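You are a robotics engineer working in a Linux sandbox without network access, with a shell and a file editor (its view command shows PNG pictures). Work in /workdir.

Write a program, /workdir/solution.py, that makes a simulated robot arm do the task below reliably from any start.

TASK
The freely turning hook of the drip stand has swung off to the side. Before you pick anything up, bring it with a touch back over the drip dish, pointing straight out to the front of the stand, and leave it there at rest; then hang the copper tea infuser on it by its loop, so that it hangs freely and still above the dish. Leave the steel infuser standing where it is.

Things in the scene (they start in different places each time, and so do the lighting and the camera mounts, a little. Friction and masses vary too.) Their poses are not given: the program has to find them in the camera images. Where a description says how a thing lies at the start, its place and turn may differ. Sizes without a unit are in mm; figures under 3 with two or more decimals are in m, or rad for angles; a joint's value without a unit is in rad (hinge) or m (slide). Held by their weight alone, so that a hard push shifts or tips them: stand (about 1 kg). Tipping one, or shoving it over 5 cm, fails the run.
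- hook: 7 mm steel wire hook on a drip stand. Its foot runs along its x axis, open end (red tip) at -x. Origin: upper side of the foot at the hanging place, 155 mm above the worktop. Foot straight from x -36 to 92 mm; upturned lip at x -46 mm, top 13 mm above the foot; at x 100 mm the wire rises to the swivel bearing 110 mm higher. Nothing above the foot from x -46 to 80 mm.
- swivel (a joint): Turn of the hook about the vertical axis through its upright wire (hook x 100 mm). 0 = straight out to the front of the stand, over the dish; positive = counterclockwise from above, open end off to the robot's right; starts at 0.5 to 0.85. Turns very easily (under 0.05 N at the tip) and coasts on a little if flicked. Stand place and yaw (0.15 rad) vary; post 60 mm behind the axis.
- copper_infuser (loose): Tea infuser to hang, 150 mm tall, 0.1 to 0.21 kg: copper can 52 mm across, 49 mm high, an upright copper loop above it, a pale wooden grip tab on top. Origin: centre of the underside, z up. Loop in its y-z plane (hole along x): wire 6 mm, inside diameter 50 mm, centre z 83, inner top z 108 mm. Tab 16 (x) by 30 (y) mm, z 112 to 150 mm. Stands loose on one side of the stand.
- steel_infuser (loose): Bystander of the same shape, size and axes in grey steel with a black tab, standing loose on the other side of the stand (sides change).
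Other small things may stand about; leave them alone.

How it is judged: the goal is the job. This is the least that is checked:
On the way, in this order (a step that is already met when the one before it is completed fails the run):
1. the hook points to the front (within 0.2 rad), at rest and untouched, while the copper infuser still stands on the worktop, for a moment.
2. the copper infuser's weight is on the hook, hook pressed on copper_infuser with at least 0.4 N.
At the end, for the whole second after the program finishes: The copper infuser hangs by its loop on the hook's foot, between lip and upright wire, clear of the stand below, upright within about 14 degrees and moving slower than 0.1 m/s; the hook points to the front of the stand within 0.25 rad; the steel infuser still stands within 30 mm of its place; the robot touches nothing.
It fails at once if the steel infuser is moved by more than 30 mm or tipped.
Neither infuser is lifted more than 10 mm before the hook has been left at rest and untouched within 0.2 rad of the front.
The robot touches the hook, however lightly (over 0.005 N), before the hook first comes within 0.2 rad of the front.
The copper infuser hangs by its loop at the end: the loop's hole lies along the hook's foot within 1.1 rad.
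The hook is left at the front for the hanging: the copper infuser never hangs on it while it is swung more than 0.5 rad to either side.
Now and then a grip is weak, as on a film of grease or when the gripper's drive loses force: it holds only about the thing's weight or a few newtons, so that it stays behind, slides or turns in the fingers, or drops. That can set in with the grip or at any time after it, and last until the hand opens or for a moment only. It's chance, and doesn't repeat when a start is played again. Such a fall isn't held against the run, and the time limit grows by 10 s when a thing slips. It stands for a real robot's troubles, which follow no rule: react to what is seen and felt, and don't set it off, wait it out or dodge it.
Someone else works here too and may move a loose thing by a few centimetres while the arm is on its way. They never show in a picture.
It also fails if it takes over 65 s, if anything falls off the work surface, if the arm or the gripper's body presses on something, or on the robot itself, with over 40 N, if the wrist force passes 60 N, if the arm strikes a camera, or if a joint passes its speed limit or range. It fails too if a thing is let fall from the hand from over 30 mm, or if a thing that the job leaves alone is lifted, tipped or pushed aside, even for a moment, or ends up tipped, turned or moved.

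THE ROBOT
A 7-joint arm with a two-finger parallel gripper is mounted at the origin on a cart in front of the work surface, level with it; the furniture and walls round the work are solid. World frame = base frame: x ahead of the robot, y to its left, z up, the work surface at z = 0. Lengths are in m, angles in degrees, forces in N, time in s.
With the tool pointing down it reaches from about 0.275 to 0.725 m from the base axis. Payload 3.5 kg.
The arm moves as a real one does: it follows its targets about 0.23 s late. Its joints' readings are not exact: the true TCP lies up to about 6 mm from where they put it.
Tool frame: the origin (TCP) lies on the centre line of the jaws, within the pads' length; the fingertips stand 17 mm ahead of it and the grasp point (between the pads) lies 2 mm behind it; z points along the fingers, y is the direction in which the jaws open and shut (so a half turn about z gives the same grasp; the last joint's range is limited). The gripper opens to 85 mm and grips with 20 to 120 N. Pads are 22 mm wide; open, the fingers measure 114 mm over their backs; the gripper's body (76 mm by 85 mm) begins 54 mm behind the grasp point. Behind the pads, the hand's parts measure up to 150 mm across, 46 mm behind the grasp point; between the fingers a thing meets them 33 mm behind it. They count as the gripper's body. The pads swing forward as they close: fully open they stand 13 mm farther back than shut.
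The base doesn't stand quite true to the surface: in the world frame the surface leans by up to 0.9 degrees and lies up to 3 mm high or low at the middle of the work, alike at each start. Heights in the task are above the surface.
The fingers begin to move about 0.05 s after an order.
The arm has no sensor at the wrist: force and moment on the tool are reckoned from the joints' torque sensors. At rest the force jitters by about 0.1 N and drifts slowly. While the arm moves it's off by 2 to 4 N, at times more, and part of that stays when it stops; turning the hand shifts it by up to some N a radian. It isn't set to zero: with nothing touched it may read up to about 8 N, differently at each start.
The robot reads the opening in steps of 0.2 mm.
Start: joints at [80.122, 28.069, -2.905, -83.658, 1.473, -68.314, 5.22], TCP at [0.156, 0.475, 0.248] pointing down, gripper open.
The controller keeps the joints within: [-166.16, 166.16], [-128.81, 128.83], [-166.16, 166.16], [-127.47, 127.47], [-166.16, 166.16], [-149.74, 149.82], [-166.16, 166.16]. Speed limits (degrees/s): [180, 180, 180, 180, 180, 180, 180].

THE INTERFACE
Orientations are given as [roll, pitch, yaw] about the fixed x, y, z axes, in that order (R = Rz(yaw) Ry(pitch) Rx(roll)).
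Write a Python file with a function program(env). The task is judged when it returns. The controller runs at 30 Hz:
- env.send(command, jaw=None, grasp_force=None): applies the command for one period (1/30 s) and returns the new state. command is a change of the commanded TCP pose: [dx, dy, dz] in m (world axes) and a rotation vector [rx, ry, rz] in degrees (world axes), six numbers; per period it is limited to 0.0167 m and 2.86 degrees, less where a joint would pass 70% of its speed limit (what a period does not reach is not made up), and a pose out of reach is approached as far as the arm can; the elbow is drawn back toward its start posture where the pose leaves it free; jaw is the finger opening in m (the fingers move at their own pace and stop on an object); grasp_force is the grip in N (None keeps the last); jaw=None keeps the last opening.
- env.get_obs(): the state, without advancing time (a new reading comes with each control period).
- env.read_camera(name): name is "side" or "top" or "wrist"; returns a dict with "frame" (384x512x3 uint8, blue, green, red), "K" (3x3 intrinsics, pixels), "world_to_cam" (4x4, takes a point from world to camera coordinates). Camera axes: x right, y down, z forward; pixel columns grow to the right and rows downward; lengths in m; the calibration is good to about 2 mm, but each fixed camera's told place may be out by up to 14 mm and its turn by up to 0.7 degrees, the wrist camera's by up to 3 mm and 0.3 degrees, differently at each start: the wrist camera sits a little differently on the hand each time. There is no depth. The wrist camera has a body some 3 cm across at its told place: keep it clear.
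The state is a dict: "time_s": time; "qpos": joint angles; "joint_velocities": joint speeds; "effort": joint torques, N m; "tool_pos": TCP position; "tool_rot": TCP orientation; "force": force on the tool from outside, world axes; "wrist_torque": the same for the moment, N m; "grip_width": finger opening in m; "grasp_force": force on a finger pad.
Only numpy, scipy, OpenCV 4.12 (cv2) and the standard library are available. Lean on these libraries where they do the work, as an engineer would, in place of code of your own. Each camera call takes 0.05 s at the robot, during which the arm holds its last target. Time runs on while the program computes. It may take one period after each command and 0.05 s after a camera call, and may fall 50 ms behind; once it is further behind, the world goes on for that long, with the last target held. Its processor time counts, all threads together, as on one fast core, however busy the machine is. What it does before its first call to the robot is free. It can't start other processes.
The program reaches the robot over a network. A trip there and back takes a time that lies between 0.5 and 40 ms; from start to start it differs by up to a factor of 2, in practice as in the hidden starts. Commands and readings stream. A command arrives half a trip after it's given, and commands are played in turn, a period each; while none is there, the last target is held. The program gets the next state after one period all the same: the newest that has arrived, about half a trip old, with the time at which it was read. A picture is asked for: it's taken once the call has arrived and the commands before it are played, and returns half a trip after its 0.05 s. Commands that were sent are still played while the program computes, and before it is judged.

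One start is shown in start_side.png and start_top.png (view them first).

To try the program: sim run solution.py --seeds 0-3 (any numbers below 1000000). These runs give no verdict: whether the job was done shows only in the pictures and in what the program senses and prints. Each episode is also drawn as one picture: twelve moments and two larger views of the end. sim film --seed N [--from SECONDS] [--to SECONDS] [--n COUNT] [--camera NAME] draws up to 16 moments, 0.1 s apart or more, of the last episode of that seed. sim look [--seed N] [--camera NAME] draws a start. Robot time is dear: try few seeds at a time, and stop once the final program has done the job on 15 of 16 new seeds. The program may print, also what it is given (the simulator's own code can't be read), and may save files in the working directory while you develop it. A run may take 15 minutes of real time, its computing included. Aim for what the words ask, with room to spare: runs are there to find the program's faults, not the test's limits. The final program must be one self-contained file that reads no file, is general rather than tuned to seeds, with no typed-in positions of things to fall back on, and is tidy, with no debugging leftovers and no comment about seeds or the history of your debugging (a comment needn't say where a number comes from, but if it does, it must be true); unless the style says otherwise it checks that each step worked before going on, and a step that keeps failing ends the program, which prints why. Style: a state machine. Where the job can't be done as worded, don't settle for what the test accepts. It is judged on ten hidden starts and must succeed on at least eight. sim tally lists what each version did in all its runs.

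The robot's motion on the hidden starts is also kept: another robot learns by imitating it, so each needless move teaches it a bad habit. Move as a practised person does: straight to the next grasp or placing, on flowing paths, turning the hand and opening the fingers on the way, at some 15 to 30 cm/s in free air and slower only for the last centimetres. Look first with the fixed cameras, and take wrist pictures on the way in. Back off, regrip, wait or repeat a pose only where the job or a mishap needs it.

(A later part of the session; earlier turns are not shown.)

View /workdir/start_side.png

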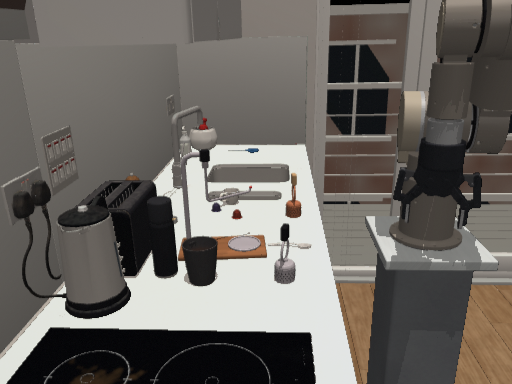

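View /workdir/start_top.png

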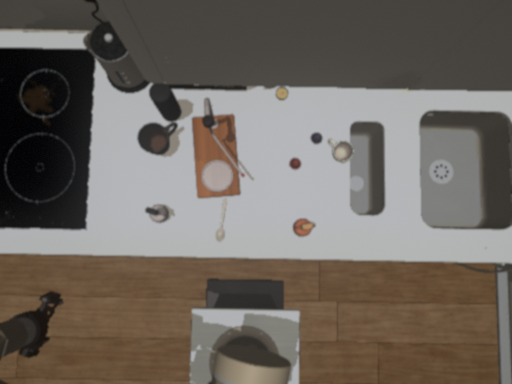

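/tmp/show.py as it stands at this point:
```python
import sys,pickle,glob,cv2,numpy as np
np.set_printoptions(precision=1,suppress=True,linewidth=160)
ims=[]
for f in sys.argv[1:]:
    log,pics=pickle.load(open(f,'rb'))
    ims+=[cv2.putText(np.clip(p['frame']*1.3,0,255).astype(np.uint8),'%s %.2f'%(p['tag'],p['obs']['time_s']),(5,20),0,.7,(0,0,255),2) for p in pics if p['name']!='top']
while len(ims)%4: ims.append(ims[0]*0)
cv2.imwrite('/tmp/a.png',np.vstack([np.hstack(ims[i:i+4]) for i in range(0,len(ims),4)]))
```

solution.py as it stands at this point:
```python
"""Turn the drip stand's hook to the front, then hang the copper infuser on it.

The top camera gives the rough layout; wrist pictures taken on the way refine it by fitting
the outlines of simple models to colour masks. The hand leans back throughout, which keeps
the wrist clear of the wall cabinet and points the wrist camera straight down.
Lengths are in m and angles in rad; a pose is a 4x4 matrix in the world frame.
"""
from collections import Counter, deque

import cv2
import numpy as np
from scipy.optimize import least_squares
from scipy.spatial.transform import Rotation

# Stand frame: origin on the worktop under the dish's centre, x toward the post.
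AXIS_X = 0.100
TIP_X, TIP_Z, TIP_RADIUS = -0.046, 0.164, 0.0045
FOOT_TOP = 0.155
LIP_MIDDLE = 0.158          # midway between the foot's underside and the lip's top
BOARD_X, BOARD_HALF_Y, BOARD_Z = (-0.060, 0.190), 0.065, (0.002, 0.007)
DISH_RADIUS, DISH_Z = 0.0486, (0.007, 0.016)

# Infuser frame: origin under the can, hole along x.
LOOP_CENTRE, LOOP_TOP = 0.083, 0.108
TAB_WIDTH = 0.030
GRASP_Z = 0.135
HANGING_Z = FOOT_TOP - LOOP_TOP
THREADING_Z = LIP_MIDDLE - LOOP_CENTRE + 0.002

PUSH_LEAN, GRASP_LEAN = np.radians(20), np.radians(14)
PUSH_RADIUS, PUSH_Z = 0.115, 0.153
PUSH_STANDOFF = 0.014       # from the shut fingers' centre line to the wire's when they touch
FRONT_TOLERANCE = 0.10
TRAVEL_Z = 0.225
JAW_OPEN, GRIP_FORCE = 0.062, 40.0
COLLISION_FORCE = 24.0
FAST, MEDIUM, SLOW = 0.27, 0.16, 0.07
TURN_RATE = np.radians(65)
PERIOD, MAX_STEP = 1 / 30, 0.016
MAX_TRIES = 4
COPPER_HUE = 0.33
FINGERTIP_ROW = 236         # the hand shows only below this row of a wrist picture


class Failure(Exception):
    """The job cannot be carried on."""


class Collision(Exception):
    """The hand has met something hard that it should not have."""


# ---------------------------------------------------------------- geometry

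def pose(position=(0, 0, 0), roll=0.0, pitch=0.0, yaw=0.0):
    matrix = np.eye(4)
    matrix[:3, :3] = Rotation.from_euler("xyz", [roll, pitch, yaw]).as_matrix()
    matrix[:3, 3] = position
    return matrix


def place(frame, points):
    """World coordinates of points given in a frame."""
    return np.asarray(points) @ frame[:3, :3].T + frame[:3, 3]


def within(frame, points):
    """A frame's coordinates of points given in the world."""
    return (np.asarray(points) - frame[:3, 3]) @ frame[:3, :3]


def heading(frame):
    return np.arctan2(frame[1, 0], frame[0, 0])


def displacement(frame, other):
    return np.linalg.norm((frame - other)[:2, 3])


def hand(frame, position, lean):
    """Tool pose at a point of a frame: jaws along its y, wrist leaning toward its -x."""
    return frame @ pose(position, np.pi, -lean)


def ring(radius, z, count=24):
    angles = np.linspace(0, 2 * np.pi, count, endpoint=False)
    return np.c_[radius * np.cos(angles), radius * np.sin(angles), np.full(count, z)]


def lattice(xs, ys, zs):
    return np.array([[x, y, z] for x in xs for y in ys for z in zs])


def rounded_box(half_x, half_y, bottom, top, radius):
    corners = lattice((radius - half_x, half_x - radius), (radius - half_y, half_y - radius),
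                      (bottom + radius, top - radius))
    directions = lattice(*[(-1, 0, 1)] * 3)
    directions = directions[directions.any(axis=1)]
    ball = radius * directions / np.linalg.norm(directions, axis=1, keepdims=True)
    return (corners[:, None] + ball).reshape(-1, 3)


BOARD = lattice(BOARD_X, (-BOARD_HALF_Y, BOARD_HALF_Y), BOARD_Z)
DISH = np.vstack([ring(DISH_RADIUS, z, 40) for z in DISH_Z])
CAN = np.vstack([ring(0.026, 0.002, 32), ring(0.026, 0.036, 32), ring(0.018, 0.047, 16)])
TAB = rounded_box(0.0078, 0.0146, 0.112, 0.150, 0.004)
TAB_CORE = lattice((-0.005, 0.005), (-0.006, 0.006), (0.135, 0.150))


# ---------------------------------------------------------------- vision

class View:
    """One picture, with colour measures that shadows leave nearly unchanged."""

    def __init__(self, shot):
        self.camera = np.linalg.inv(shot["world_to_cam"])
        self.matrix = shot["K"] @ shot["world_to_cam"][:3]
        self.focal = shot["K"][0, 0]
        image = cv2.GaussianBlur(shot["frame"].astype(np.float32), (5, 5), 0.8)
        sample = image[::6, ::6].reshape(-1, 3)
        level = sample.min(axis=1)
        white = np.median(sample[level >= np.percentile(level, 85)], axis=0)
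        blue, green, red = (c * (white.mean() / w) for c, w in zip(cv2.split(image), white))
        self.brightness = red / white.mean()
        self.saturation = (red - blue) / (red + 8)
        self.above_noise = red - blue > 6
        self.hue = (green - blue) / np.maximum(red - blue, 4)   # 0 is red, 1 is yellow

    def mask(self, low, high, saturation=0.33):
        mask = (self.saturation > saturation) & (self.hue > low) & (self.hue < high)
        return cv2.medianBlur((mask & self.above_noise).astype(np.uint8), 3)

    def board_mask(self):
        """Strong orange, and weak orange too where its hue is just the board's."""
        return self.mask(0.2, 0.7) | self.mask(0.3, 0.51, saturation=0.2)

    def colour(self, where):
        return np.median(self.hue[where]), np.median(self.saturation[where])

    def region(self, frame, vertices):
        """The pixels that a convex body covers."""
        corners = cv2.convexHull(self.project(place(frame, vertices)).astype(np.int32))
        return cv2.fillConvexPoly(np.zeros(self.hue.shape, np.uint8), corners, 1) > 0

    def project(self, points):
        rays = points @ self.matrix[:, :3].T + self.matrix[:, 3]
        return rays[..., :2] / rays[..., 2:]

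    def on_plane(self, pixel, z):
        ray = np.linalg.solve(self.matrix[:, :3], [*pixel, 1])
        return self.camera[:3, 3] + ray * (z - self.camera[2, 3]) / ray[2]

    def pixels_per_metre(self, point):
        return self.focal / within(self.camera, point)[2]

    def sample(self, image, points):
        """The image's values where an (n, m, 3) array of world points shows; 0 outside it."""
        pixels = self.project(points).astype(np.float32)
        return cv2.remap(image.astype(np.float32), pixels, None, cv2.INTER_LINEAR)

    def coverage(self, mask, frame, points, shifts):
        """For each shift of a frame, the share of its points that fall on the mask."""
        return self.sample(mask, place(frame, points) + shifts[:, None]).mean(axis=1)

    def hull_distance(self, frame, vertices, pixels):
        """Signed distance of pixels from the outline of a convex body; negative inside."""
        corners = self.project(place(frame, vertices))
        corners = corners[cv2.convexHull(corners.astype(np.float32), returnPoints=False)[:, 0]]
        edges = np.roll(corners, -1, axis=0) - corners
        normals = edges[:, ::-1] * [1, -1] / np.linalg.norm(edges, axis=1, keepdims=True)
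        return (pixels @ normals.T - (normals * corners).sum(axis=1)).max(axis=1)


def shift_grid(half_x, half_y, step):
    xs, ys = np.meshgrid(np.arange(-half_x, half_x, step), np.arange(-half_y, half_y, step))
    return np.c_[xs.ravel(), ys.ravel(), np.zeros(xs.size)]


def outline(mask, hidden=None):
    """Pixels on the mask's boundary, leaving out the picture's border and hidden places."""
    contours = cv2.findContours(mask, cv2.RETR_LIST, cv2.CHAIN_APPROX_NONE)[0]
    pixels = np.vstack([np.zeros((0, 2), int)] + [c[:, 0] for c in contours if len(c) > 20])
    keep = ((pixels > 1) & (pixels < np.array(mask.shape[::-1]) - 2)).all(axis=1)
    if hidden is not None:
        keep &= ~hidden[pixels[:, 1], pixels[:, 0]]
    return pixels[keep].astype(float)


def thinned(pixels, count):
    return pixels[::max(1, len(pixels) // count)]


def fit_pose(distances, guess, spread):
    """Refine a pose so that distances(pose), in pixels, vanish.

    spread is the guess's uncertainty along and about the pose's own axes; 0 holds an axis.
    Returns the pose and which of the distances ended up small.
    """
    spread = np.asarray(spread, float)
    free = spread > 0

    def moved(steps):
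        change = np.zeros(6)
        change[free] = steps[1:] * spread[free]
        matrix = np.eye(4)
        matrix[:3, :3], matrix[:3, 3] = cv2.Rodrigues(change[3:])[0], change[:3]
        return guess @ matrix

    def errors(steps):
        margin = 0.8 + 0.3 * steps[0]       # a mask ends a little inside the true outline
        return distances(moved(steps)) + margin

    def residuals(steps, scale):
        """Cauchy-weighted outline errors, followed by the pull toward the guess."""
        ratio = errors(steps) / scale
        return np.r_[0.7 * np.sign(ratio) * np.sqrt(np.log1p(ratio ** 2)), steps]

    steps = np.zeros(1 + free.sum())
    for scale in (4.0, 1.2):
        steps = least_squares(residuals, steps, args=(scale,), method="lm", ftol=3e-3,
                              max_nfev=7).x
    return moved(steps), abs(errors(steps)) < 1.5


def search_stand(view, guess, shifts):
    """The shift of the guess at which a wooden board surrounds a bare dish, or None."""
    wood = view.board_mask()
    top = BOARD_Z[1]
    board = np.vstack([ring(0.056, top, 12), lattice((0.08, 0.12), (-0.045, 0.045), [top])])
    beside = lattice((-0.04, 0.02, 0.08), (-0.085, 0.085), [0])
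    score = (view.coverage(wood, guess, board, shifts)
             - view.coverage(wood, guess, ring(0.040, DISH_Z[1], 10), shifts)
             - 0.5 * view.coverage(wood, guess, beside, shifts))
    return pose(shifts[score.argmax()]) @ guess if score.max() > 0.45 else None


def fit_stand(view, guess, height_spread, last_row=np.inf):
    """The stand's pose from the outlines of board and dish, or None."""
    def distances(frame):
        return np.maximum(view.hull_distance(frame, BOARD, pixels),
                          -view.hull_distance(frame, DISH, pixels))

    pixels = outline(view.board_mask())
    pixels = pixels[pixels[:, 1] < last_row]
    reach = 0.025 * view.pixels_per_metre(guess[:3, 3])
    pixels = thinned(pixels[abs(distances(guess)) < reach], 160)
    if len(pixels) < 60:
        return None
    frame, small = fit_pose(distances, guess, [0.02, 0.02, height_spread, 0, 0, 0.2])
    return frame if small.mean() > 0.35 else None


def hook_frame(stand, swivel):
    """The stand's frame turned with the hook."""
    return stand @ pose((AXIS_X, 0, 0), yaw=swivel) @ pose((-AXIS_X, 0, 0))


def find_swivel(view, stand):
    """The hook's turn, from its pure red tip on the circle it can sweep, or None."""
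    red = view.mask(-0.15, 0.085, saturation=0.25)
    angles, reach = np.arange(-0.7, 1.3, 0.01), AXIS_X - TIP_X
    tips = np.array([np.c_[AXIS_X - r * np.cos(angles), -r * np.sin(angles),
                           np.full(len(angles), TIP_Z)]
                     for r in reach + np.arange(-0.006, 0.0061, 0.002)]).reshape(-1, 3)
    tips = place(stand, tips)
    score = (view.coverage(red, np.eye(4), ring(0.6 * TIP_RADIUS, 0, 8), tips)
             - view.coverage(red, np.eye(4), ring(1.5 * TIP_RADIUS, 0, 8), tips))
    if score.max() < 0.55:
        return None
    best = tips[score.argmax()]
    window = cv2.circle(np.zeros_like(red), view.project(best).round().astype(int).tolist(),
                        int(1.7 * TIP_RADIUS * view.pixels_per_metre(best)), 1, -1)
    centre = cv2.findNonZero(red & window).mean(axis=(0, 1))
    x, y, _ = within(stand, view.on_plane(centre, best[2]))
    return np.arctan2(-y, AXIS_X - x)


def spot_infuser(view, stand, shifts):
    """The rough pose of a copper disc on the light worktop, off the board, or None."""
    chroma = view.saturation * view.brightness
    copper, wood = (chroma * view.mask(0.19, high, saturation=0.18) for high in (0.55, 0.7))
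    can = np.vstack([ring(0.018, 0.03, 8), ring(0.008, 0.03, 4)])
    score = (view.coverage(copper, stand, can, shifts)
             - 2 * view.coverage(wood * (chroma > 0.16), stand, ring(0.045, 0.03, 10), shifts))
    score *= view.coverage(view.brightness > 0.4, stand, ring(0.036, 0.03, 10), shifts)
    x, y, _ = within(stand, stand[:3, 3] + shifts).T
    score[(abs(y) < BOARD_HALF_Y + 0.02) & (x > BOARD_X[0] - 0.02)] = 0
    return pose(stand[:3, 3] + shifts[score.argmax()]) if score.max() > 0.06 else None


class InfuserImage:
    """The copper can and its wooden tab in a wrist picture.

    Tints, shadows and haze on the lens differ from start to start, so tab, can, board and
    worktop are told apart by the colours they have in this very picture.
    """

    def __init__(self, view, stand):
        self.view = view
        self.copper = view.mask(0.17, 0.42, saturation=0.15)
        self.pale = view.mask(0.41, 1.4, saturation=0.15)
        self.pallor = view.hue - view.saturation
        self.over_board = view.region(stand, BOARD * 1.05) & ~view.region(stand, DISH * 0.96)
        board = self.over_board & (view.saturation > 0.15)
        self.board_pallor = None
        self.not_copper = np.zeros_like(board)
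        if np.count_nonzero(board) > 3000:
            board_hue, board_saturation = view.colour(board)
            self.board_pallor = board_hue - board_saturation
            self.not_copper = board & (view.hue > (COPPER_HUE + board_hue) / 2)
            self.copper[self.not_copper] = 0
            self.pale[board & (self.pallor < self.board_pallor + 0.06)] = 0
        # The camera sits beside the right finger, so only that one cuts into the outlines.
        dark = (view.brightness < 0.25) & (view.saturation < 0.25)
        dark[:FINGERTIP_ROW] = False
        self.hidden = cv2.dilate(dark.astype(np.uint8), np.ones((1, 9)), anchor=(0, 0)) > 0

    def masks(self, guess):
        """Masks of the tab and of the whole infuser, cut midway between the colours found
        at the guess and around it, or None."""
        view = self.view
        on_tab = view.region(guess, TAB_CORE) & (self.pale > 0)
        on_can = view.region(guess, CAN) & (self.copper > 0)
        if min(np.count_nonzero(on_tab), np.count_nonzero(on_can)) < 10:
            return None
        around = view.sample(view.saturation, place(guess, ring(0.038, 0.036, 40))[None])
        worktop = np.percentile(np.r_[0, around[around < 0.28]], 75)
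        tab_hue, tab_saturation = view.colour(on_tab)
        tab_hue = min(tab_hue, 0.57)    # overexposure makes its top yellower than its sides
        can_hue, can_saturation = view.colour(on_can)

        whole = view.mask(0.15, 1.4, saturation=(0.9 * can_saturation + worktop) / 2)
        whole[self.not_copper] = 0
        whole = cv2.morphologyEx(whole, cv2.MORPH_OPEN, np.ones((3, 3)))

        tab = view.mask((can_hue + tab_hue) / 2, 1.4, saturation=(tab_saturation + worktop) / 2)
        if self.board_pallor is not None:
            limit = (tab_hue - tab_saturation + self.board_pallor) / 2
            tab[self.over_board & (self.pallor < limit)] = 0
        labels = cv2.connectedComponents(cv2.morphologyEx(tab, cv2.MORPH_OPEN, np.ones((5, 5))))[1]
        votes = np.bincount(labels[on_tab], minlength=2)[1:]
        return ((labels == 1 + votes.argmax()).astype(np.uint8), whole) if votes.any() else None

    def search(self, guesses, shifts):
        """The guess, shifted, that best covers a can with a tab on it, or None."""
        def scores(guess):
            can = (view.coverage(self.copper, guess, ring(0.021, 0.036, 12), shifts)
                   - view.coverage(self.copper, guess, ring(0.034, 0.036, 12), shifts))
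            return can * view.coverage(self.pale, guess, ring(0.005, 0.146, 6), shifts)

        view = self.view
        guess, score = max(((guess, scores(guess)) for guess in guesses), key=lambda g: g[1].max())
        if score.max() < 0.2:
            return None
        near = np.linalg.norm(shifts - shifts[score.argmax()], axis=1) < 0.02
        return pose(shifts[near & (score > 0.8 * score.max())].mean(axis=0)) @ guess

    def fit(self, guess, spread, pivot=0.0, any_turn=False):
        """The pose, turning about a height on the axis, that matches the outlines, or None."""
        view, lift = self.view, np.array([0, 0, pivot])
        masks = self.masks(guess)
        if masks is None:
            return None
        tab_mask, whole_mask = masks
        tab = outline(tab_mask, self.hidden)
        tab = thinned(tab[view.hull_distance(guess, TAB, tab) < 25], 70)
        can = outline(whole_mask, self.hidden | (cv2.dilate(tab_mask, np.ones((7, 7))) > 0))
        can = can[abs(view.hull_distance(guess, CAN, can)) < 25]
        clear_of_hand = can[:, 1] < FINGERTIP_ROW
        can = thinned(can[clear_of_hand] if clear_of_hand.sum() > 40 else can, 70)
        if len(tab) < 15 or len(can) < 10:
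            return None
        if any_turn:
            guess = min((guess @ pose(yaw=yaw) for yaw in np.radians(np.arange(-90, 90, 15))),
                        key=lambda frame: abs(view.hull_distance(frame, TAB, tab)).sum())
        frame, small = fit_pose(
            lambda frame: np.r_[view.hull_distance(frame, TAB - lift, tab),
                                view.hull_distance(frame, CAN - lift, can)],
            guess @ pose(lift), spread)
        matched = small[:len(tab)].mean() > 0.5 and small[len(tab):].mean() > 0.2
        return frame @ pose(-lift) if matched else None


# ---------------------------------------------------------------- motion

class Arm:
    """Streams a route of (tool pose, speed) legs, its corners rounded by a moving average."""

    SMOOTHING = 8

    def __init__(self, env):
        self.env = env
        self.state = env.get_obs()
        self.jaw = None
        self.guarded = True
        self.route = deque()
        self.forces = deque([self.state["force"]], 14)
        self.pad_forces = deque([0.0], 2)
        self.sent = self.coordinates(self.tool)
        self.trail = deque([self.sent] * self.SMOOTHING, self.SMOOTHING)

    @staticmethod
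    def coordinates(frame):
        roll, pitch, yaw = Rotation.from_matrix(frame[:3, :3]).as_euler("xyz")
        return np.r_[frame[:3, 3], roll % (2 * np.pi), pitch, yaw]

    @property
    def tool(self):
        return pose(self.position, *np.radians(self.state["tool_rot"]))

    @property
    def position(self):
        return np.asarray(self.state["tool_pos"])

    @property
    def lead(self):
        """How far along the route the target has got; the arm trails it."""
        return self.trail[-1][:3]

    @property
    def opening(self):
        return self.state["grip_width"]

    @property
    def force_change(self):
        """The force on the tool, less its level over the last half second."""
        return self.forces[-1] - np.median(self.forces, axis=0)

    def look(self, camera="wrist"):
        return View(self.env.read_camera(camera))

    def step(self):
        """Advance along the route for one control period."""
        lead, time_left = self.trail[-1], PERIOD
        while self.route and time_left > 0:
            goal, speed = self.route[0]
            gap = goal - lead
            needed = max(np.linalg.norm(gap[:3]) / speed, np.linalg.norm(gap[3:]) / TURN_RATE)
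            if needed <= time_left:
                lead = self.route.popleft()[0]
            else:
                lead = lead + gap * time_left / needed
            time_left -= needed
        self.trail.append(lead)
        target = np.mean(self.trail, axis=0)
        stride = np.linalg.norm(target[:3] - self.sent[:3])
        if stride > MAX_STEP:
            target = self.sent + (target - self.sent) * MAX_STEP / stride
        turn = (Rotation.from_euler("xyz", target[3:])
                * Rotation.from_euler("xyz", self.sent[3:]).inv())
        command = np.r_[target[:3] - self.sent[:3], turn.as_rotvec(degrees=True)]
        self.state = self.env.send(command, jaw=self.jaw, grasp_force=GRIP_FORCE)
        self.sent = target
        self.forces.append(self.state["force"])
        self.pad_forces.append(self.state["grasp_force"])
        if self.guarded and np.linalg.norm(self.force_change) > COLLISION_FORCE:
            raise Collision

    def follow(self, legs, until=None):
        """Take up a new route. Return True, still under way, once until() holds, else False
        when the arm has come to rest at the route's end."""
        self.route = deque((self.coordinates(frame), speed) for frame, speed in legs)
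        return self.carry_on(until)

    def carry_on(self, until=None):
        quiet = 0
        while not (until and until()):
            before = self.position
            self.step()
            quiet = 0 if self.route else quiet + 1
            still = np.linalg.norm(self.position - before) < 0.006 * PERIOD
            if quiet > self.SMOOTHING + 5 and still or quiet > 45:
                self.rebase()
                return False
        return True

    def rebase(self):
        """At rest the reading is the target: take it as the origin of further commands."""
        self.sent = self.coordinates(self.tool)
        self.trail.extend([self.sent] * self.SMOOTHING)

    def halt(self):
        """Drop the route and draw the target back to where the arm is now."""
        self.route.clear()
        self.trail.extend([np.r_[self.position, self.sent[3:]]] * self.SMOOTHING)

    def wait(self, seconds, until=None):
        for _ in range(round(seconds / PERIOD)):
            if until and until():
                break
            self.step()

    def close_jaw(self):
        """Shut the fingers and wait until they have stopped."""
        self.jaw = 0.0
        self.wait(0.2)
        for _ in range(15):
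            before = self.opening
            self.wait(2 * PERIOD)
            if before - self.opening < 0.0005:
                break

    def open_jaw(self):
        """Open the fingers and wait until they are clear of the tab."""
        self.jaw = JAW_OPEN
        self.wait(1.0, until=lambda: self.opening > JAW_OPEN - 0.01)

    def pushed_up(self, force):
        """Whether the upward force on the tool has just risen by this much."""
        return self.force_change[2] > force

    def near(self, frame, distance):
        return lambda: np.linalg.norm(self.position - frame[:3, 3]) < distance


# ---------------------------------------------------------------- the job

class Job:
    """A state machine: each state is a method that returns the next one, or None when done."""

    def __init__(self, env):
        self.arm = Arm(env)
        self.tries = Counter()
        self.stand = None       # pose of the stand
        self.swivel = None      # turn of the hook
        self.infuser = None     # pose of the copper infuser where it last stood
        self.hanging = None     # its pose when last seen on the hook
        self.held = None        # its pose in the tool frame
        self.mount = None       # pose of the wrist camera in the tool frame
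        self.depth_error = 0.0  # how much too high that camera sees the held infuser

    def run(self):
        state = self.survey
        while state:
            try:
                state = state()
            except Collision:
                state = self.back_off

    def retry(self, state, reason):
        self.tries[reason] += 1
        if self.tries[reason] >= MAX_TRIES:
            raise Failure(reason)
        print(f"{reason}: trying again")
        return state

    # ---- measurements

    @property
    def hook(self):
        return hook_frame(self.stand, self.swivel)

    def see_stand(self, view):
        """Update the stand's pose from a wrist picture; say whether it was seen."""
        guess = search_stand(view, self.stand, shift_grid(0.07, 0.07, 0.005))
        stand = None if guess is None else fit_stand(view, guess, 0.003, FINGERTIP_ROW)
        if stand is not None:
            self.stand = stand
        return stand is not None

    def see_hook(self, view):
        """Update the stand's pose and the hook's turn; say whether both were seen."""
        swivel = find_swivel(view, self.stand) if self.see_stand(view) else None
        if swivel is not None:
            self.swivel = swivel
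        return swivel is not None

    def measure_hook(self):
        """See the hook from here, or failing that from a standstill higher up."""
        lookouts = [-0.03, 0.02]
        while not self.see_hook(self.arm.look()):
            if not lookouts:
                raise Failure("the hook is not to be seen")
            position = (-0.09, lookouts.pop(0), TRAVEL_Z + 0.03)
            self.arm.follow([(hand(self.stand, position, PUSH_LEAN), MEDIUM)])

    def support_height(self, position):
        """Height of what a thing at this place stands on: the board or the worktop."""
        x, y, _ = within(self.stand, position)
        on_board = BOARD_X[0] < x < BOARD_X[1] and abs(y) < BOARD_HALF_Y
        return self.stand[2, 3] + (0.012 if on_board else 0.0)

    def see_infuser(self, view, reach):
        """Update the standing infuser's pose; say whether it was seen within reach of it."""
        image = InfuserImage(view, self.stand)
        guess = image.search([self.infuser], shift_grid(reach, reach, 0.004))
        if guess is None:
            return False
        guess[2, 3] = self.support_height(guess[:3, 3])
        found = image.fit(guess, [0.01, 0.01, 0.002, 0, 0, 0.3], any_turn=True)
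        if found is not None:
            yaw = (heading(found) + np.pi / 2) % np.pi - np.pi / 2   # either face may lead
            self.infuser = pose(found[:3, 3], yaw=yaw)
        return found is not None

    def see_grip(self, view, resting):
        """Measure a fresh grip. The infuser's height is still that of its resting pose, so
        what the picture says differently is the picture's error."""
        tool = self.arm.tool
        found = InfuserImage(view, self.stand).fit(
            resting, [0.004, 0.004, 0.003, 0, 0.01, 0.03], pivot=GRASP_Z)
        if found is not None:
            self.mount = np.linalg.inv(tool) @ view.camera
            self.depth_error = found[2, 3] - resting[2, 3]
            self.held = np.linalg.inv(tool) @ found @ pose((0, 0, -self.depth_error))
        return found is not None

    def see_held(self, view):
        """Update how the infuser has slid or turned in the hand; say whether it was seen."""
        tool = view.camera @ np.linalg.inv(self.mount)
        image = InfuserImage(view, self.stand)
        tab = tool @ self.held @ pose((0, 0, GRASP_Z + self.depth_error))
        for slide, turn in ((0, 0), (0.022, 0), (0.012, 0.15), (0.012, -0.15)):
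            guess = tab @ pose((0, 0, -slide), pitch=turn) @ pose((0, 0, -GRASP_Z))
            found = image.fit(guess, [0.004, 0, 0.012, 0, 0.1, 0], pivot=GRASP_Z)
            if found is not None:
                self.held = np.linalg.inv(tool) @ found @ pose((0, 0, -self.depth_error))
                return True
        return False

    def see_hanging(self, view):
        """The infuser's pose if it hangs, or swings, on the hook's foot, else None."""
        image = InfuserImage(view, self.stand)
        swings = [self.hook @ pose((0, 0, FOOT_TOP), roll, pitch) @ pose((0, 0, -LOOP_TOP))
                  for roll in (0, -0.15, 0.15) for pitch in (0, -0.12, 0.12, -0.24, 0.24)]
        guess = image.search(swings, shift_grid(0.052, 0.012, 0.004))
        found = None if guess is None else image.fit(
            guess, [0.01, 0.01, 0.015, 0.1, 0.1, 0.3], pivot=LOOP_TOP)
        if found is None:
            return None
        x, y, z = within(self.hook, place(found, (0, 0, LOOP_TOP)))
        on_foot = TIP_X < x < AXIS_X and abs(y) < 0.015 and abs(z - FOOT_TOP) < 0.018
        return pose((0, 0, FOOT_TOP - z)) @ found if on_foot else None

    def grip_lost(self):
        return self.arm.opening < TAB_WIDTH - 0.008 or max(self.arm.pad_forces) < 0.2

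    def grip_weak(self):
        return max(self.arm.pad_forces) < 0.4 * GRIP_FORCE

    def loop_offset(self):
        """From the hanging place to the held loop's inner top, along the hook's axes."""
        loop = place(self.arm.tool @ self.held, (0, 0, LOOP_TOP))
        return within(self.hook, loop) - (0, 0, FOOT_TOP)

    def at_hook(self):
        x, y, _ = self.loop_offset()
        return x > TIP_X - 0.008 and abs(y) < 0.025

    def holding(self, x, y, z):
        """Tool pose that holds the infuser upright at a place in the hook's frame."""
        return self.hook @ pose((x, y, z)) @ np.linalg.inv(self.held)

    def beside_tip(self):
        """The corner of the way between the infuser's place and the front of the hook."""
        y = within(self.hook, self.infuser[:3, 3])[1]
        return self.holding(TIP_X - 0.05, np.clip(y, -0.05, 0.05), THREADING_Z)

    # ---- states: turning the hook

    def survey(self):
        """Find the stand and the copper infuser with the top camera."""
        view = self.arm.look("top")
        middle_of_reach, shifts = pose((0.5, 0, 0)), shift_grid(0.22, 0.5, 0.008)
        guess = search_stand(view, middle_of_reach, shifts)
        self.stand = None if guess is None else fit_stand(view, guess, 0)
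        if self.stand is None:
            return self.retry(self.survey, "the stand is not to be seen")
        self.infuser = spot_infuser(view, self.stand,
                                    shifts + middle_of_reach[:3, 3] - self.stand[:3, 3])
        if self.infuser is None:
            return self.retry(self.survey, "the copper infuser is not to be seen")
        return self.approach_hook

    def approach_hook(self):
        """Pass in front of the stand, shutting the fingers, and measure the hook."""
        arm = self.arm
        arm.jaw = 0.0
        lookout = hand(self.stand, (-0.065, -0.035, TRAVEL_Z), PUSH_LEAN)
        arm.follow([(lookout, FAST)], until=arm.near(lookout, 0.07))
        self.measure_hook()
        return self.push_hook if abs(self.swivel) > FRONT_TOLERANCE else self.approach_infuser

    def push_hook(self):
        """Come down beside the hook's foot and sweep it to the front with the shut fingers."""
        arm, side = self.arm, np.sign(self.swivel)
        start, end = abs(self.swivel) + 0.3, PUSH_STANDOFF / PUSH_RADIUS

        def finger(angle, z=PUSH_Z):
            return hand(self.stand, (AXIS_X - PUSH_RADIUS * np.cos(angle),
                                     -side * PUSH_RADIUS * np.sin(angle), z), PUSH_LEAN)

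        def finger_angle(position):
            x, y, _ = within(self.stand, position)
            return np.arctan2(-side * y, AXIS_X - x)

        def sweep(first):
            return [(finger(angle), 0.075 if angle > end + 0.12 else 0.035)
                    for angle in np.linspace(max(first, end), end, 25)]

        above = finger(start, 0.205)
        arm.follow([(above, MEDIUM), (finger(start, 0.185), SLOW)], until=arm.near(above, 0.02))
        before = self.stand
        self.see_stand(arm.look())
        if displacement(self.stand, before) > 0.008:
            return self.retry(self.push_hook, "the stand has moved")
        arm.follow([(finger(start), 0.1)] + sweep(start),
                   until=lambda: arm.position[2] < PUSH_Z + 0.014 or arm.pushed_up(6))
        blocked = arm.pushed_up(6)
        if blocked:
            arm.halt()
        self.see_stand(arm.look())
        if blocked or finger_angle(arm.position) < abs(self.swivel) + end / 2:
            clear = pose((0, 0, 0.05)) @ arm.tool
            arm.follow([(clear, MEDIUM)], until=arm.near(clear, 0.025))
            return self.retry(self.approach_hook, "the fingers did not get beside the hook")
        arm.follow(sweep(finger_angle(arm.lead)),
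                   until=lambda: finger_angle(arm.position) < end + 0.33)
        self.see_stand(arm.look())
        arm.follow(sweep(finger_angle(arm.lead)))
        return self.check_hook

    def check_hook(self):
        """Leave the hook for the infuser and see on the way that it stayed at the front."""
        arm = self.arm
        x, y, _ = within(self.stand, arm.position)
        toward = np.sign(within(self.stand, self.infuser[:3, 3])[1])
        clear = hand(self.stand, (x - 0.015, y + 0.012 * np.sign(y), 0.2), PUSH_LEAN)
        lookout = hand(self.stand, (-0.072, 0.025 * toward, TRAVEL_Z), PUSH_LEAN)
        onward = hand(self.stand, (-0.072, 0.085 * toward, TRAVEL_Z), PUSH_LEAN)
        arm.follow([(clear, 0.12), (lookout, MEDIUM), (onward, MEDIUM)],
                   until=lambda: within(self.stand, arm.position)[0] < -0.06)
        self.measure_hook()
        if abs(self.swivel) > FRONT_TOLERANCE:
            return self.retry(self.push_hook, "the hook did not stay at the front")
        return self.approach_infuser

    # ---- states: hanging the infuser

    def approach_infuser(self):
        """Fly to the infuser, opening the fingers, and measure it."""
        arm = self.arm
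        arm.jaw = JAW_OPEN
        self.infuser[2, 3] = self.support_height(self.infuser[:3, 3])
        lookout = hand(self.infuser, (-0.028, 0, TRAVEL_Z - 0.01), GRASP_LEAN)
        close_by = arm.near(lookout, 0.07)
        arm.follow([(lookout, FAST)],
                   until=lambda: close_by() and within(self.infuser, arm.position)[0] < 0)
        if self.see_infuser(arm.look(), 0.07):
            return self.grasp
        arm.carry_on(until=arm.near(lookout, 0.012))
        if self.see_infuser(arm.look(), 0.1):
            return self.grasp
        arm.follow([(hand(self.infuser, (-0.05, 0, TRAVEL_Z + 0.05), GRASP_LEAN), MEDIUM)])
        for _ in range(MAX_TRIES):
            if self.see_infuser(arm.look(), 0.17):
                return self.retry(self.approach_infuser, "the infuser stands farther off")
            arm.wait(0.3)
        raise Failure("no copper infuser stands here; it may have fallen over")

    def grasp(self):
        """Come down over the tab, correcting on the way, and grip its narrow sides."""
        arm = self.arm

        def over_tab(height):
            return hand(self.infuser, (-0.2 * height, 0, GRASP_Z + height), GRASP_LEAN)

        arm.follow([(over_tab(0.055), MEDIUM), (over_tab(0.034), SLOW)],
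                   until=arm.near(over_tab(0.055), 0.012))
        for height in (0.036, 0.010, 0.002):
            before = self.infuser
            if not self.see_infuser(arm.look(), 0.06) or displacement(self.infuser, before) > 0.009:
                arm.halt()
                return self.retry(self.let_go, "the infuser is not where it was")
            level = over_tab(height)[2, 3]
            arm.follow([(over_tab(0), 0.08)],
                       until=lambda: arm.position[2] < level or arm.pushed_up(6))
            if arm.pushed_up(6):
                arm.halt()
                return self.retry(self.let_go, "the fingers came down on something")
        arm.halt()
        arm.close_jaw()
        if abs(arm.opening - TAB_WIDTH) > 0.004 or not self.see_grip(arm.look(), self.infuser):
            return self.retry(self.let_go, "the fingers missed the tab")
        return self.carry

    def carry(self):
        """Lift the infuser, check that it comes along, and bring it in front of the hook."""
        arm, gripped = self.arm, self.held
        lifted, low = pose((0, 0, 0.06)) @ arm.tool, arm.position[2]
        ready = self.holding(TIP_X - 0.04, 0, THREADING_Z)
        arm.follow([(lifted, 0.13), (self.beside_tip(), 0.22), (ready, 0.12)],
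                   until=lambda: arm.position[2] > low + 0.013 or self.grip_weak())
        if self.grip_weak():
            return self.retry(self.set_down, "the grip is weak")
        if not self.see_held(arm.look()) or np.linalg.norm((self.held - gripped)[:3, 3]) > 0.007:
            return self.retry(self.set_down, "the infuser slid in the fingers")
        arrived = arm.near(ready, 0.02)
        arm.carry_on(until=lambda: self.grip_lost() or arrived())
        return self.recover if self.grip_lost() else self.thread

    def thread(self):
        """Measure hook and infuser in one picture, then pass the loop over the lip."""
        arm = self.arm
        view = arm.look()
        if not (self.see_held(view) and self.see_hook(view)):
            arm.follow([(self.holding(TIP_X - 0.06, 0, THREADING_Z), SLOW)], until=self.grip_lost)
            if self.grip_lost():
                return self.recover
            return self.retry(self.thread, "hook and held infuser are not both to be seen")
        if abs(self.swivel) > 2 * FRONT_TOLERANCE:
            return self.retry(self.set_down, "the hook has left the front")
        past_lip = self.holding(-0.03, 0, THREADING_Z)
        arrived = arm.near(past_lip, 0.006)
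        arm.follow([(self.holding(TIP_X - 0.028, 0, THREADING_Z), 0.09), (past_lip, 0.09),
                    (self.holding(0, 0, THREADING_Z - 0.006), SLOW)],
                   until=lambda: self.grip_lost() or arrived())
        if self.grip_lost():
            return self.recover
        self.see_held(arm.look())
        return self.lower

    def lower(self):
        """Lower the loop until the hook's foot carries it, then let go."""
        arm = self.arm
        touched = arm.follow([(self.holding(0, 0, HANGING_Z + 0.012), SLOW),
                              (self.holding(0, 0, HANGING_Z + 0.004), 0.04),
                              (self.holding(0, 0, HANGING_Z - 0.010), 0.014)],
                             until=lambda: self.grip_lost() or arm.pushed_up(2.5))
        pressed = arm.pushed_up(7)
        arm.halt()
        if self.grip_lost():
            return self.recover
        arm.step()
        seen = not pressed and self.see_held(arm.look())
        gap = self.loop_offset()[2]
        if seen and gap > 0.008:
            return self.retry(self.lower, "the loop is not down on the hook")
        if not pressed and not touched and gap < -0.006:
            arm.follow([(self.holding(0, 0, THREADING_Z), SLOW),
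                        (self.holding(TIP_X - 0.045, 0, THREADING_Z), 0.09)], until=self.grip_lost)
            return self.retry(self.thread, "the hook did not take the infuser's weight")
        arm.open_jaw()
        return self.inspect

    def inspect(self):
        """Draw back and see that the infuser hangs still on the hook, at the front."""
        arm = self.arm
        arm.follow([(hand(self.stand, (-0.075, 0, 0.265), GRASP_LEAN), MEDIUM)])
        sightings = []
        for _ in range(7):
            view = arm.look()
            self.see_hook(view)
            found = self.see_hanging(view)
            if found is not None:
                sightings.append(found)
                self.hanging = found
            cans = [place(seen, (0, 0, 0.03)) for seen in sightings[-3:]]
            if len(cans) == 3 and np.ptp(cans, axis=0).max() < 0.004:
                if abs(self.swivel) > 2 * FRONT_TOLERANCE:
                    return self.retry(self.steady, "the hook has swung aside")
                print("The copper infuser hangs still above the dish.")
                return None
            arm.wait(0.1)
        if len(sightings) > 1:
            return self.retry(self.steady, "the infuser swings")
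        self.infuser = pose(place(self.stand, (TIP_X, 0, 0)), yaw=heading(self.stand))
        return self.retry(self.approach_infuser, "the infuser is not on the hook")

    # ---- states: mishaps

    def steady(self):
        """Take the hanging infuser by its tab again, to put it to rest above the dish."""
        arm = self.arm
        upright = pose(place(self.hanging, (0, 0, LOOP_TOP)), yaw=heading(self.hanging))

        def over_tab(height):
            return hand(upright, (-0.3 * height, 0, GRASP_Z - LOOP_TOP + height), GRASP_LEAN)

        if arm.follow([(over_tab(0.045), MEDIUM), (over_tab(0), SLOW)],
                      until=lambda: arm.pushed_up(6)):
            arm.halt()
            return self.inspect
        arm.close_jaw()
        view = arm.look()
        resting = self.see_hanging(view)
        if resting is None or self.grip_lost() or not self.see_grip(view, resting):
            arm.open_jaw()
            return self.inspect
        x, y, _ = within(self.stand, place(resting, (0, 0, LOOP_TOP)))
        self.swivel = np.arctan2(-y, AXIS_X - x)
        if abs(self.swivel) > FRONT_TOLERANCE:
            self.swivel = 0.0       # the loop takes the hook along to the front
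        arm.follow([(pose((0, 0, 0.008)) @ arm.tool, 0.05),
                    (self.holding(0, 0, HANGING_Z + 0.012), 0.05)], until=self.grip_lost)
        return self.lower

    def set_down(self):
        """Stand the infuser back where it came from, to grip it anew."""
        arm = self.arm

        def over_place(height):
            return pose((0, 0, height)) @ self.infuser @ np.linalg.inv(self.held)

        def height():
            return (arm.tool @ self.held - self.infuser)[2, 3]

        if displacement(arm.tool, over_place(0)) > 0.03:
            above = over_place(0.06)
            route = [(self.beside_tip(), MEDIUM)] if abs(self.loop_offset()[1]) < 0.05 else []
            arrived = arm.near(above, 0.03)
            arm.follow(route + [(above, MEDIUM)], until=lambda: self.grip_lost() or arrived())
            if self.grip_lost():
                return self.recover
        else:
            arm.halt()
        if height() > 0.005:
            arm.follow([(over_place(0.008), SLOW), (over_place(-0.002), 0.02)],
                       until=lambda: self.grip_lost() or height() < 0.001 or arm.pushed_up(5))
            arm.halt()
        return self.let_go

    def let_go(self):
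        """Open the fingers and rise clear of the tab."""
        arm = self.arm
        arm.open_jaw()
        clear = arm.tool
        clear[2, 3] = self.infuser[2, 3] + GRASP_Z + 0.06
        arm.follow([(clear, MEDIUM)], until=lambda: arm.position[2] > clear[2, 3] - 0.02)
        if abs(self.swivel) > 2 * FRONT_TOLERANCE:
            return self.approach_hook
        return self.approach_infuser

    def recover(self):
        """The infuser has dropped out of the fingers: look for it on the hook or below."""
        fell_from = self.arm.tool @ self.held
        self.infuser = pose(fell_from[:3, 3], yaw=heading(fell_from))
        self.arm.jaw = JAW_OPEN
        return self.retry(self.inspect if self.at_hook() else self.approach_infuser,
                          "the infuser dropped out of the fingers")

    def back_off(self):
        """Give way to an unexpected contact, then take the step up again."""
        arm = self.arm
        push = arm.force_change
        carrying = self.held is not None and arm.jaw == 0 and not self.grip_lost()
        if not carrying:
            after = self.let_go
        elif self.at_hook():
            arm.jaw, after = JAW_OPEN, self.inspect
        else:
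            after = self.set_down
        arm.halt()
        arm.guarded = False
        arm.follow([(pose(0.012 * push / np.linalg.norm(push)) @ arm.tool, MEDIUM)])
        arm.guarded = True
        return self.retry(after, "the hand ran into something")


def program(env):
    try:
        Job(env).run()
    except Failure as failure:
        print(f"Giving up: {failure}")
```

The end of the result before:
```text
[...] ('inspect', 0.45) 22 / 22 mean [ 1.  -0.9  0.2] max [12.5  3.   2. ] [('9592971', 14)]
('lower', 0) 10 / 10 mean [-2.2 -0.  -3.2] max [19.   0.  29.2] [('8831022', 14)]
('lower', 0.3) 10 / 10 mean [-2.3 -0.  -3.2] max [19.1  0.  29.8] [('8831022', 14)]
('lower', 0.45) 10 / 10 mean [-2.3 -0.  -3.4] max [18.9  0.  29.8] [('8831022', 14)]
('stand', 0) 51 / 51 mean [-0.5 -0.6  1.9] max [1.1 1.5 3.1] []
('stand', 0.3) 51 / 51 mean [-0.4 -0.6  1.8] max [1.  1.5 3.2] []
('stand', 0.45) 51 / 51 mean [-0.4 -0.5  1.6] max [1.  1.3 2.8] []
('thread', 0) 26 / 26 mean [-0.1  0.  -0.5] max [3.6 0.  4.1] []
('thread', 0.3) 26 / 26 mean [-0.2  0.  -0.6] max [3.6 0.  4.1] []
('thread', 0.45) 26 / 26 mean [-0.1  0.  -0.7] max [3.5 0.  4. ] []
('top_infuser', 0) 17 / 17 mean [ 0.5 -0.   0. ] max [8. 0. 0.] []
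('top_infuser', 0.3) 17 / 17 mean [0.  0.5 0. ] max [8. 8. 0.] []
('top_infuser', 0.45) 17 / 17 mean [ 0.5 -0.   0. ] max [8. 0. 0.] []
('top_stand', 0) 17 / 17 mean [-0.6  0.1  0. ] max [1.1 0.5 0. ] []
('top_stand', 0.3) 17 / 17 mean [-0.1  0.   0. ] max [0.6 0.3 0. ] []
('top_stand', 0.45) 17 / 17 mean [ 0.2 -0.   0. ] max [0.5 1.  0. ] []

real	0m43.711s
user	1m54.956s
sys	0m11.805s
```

```bash
cd /workdir; python3 - <<'E'
s=open('solution.py').read()
def rep(a,b):
    global s
    assert a in s,a
    s=s.replace(a,b)
rep("    red = view.mask(-0.15, 0.085, saturation=0.25)\n","    red, reddish = (view.mask(-0.15, high, saturation=0.15) for high in (0.085, 0.22))\n")
rep("np.arange(-0.7, 1.3, 0.01)","np.arange(-0.7, 1.1, 0.01)")
rep('''    score = (view.coverage(red, np.eye(4), ring(0.6 * TIP_RADIUS, 0, 8), tips)
             - view.coverage(red, np.eye(4), ring(1.5 * TIP_RADIUS, 0, 8), tips))
''','''    inner, outer = ring(0.6 * TIP_RADIUS, 0, 8), ring(1.6 * TIP_RADIUS, 0, 8)
    score = (view.coverage(red, pose(), inner, tips)
             - view.coverage(0.7 * red + 0.3 * reddish, pose(), outer, tips))
''')
open('solution.py','w').write(s)
E
python3 /tmp/stress.py solution | grep hook; awk 'length>100' solution.py; sim run solution.py --seeds 106 | head -5;  sim run solution.py --seeds 200-207
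```

```text
('hook', 0) 34 / 34 mean [-0.1 -0.   0. ] max [0.5 0.3 0.5] []
('hook', 0.3) 34 / 34 mean [-0.2 -0.   0. ] max [0.5 0.4 0.4] []
('hook', 0.45) 32 / 34 mean [-0.2 -0.   0. ] max [0.6 0.4 0.4] [('8002638', 5), ('9254310', 5)]
seed 106: ran (18.18 s)
  peaks (forces smoothed over 0.04 s; joint_speed as a share of its limit): {'wrist_N': 10.21, 'joint_speed': 0.23}
  printed:
    The copper infuser hangs still above the dish.
seed 106 drawn, picture: /workdir/pics/film_42_106.png
seed 200: ran (18.72 s)
  peaks (forces smoothed over 0.04 s; joint_speed as a share of its limit): {'wrist_N': 11.94, 'joint_speed': 0.36}
  printed:
    The copper infuser hangs still above the dish.
seed 201: ran (17.2 s)
  peaks (forces smoothed over 0.04 s; joint_speed as a share of its limit): {'wrist_N': 14.43, 'joint_speed': 0.4}
  printed:
    The copper infuser hangs still above the dish.
seed 202: ran (17.01 s)
  peaks (forces smoothed over 0.04 s; joint_speed as a share of its limit): {'wrist_N': 8.82, 'joint_speed': 0.46}
  printed:
    The copper infuser hangs still above the dish.
seed 203: ran (16.99 s)
  peaks (forces smoothed over 0.04 s; joint_speed as a share of its limit): {'wrist_N': 8.27, 'joint_speed': 0.16}; upsets: ['stand was moved 23 mm at 3.8 s']
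  printed:
    The copper infuser hangs still above the dish.
seed 204: ran (17.3 s)
  peaks (forces smoothed over 0.04 s; joint_speed as a share of its limit): {'wrist_N': 8.42, 'joint_speed': 0.3}
  printed:
    The copper infuser hangs still above the dish.
seed 205: ran (20.59 s)
  peaks (forces smoothed over 0.04 s; joint_speed as a share of its limit): {'wrist_N': 12.35, 'joint_speed': 0.35}; upsets: ['stand was moved 21 mm at 3.2 s']
  printed:
    the stand has moved: trying again
    The copper infuser hangs still above the dish.
seed 206: ran (18.3 s)
  peaks (forces smoothed over 0.04 s; joint_speed as a share of its limit): {'wrist_N': 7.9, 'joint_speed': 0.36}; upsets: ['stand was moved 22 mm at 4.1 s']
  printed:
    The copper infuser hangs still above the dish.
seed 207: ran (17.1 s)
  peaks (forces smoothed over 0.04 s; joint_speed as a share of its limit): {'wrist_N': 7.46, 'joint_speed': 0.17}; upsets: ['stand was moved 16 mm at 2.0 s']
  printed:
    The copper infuser hangs still above the dish.
seed 200 drawn, picture: /workdir/pics/film_50_200.png
seed 201 drawn, picture: /workdir/pics/film_50_201.png
seed 202 drawn, picture: /workdir/pics/film_50_202.png
seed 203 drawn, picture: /workdir/pics/film_50_203.png
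seed 204 drawn, picture: /workdir/pics/film_50_204.png
seed 205 drawn, picture: /workdir/pics/film_50_205.png
seed 206 drawn, picture: /workdir/pics/film_50_206.png
seed 207 drawn, picture: /workdir/pics/film_50_207.png
8 run
```

```bash
cd /workdir; sim run solution.py --seeds 208-215 | grep -v drawn; python3 - <<'E'
import cv2,glob,numpy as np
T=[]
for s in range(200,216):
    im=cv2.imread(sorted(glob.glob(f'pics/film_*_{s}.png'))[-1])
    w=cv2.resize(im[675:1025,100:450],(300,300)); sd=cv2.resize(im[450+40:450+190,900+90:900+210],(240,300),interpolation=cv2.INTER_CUBIC)
    T.append(cv2.putText(np.hstack([w,sd]),str(s),(5,290),0,.8,(0,0,255),2))
cv2.imwrite('/tmp/a.png',np.vstack([np.hstack(T[i:i+4]) for i in range(0,16,4)]))
E
sim tally | tail -30
```

View /tmp/a.png

```text
seed 208: ran (17.97 s)
  peaks (forces smoothed over 0.04 s; joint_speed as a share of its limit): {'wrist_N': 10.33, 'joint_speed': 0.32}
  printed:
    The copper infuser hangs still above the dish.
seed 209: ran (16.92 s)
  peaks (forces smoothed over 0.04 s; joint_speed as a share of its limit): {'wrist_N': 12.79, 'joint_speed': 0.38}
  printed:
    The copper infuser hangs still above the dish.
seed 210: ran (18.47 s)
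  peaks (forces smoothed over 0.04 s; joint_speed as a share of its limit): {'wrist_N': 13.76, 'joint_speed': 0.43}; upsets: ['stand was moved 23 mm at 3.3 s']
  printed:
    the stand has moved: trying again
    The copper infuser hangs still above the dish.
seed 211: ran (17.39 s)
  peaks (forces smoothed over 0.04 s; joint_speed as a share of its limit): {'wrist_N': 11.68, 'joint_speed': 0.43}; upsets: ['stand was moved 22 mm at 3.9 s']
  printed:
    The copper infuser hangs still above the dish.
seed 212: ran (17.7 s)
  peaks (forces smoothed over 0.04 s; joint_speed as a share of its limit): {'wrist_N': 9.22, 'joint_speed': 0.4}
  printed:
    The copper infuser hangs still above the dish.
seed 213: ran (18.09 s)
  peaks (forces smoothed over 0.04 s; joint_speed as a share of its limit): {'wrist_N': 10.43, 'joint_speed': 0.24}
  printed:
    The copper infuser hangs still above the dish.
seed 214: ran (17.65 s)
  peaks (forces smoothed over 0.04 s; joint_speed as a share of its limit): {'wrist_N': 13.26, 'joint_speed': 0.31}; upsets: ['stand was moved 24 mm at 1.7 s']
  printed:
    the stand has moved: trying again
    The copper infuser hangs still above the dish.
seed 215: ran (17.7 s)
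  peaks (forces smoothed over 0.04 s; joint_speed as a share of its limit): {'wrist_N': 8.94, 'joint_speed': 0.43}; upsets: ['stand was moved 25 mm at 1.9 s']
  printed:
    The copper infuser hangs still above the dish.
8 run
versions 1-4: 9 runs
version 5, dbg.py: 6 runs, on seeds 4-9; peak wrist force 60 N, highest fall 0 mm, largest shift of a thing to be left alone 0 mm
version 6, dbg.py: 6 runs, on seeds 7-12; peak wrist force 20 N, highest fall 0 mm, largest shift of a thing to be left alone 0 mm
version 7, inj.py: 1 runs, on seeds 13; peak wrist force 14 N, highest fall 0 mm, largest shift of a thing to be left alone 0 mm
version 8, inj.py: 1 runs, on seeds 14; peak wrist force 3 N, highest fall 846 mm, largest shift of a thing to be left alone 0 mm
version 9, inj.py: 1 runs, on seeds 15; peak wrist force 16 N, highest fall 12 mm, largest shift of a thing to be left alone 0 mm
version 10, inj.py: 2 runs, on seeds 15-16; peak wrist force 24 N, highest fall 13 mm, largest shift of a thing to be left alone 0 mm
version 11, inj.py: 3 runs, on seeds 15-17; peak wrist force 20 N, highest fall 18 mm, largest shift of a thing to be left alone 0 mm
version 12, inj.py: 1 runs, on seeds 15; peak wrist force 20 N, highest fall 7 mm, largest shift of a thing to be left alone 0 mm
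version 13, inj.py: 2 runs, on seeds 18-19; peak wrist force 4 N, highest fall 42 mm, largest shift of a thing to be left alone 85 mm
version 14, solution.py: 8 runs, on seeds 100-107; peak wrist force 12 N, highest fall 0 mm, largest shift of a thing to be left alone 0 mm
version 15, dbg.py: 1 runs, on seeds 106; peak wrist force 2 N, highest fall 0 mm, largest shift of a thing to be left alone 0 mm
version 16, solution.py as it stands: 17 runs, on seeds 106,200-215; peak wrist force 14 N, highest fall 0 mm, largest shift of a thing to be left alone 0 mm
```

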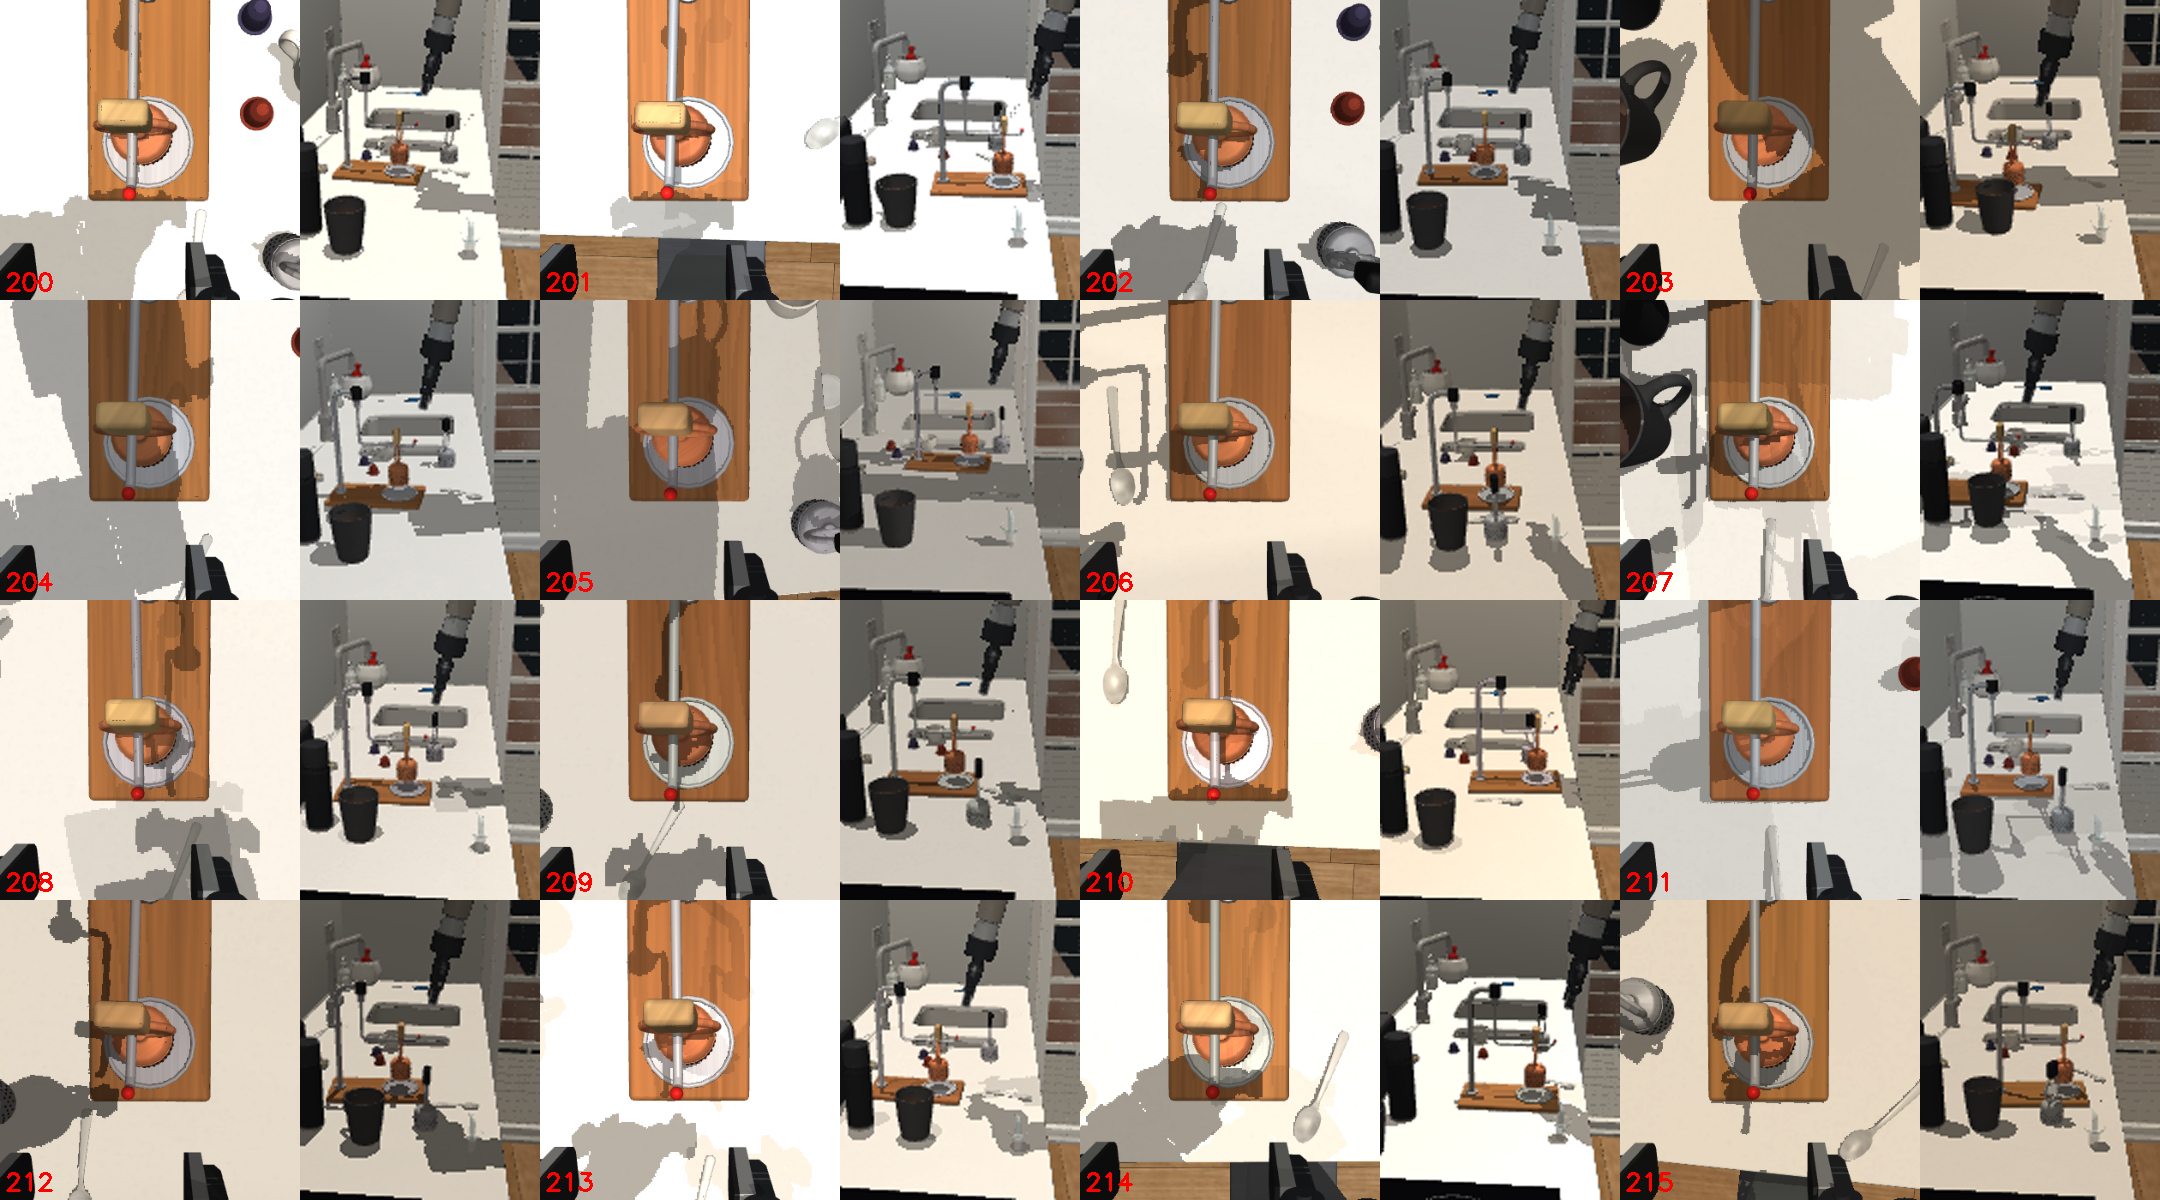

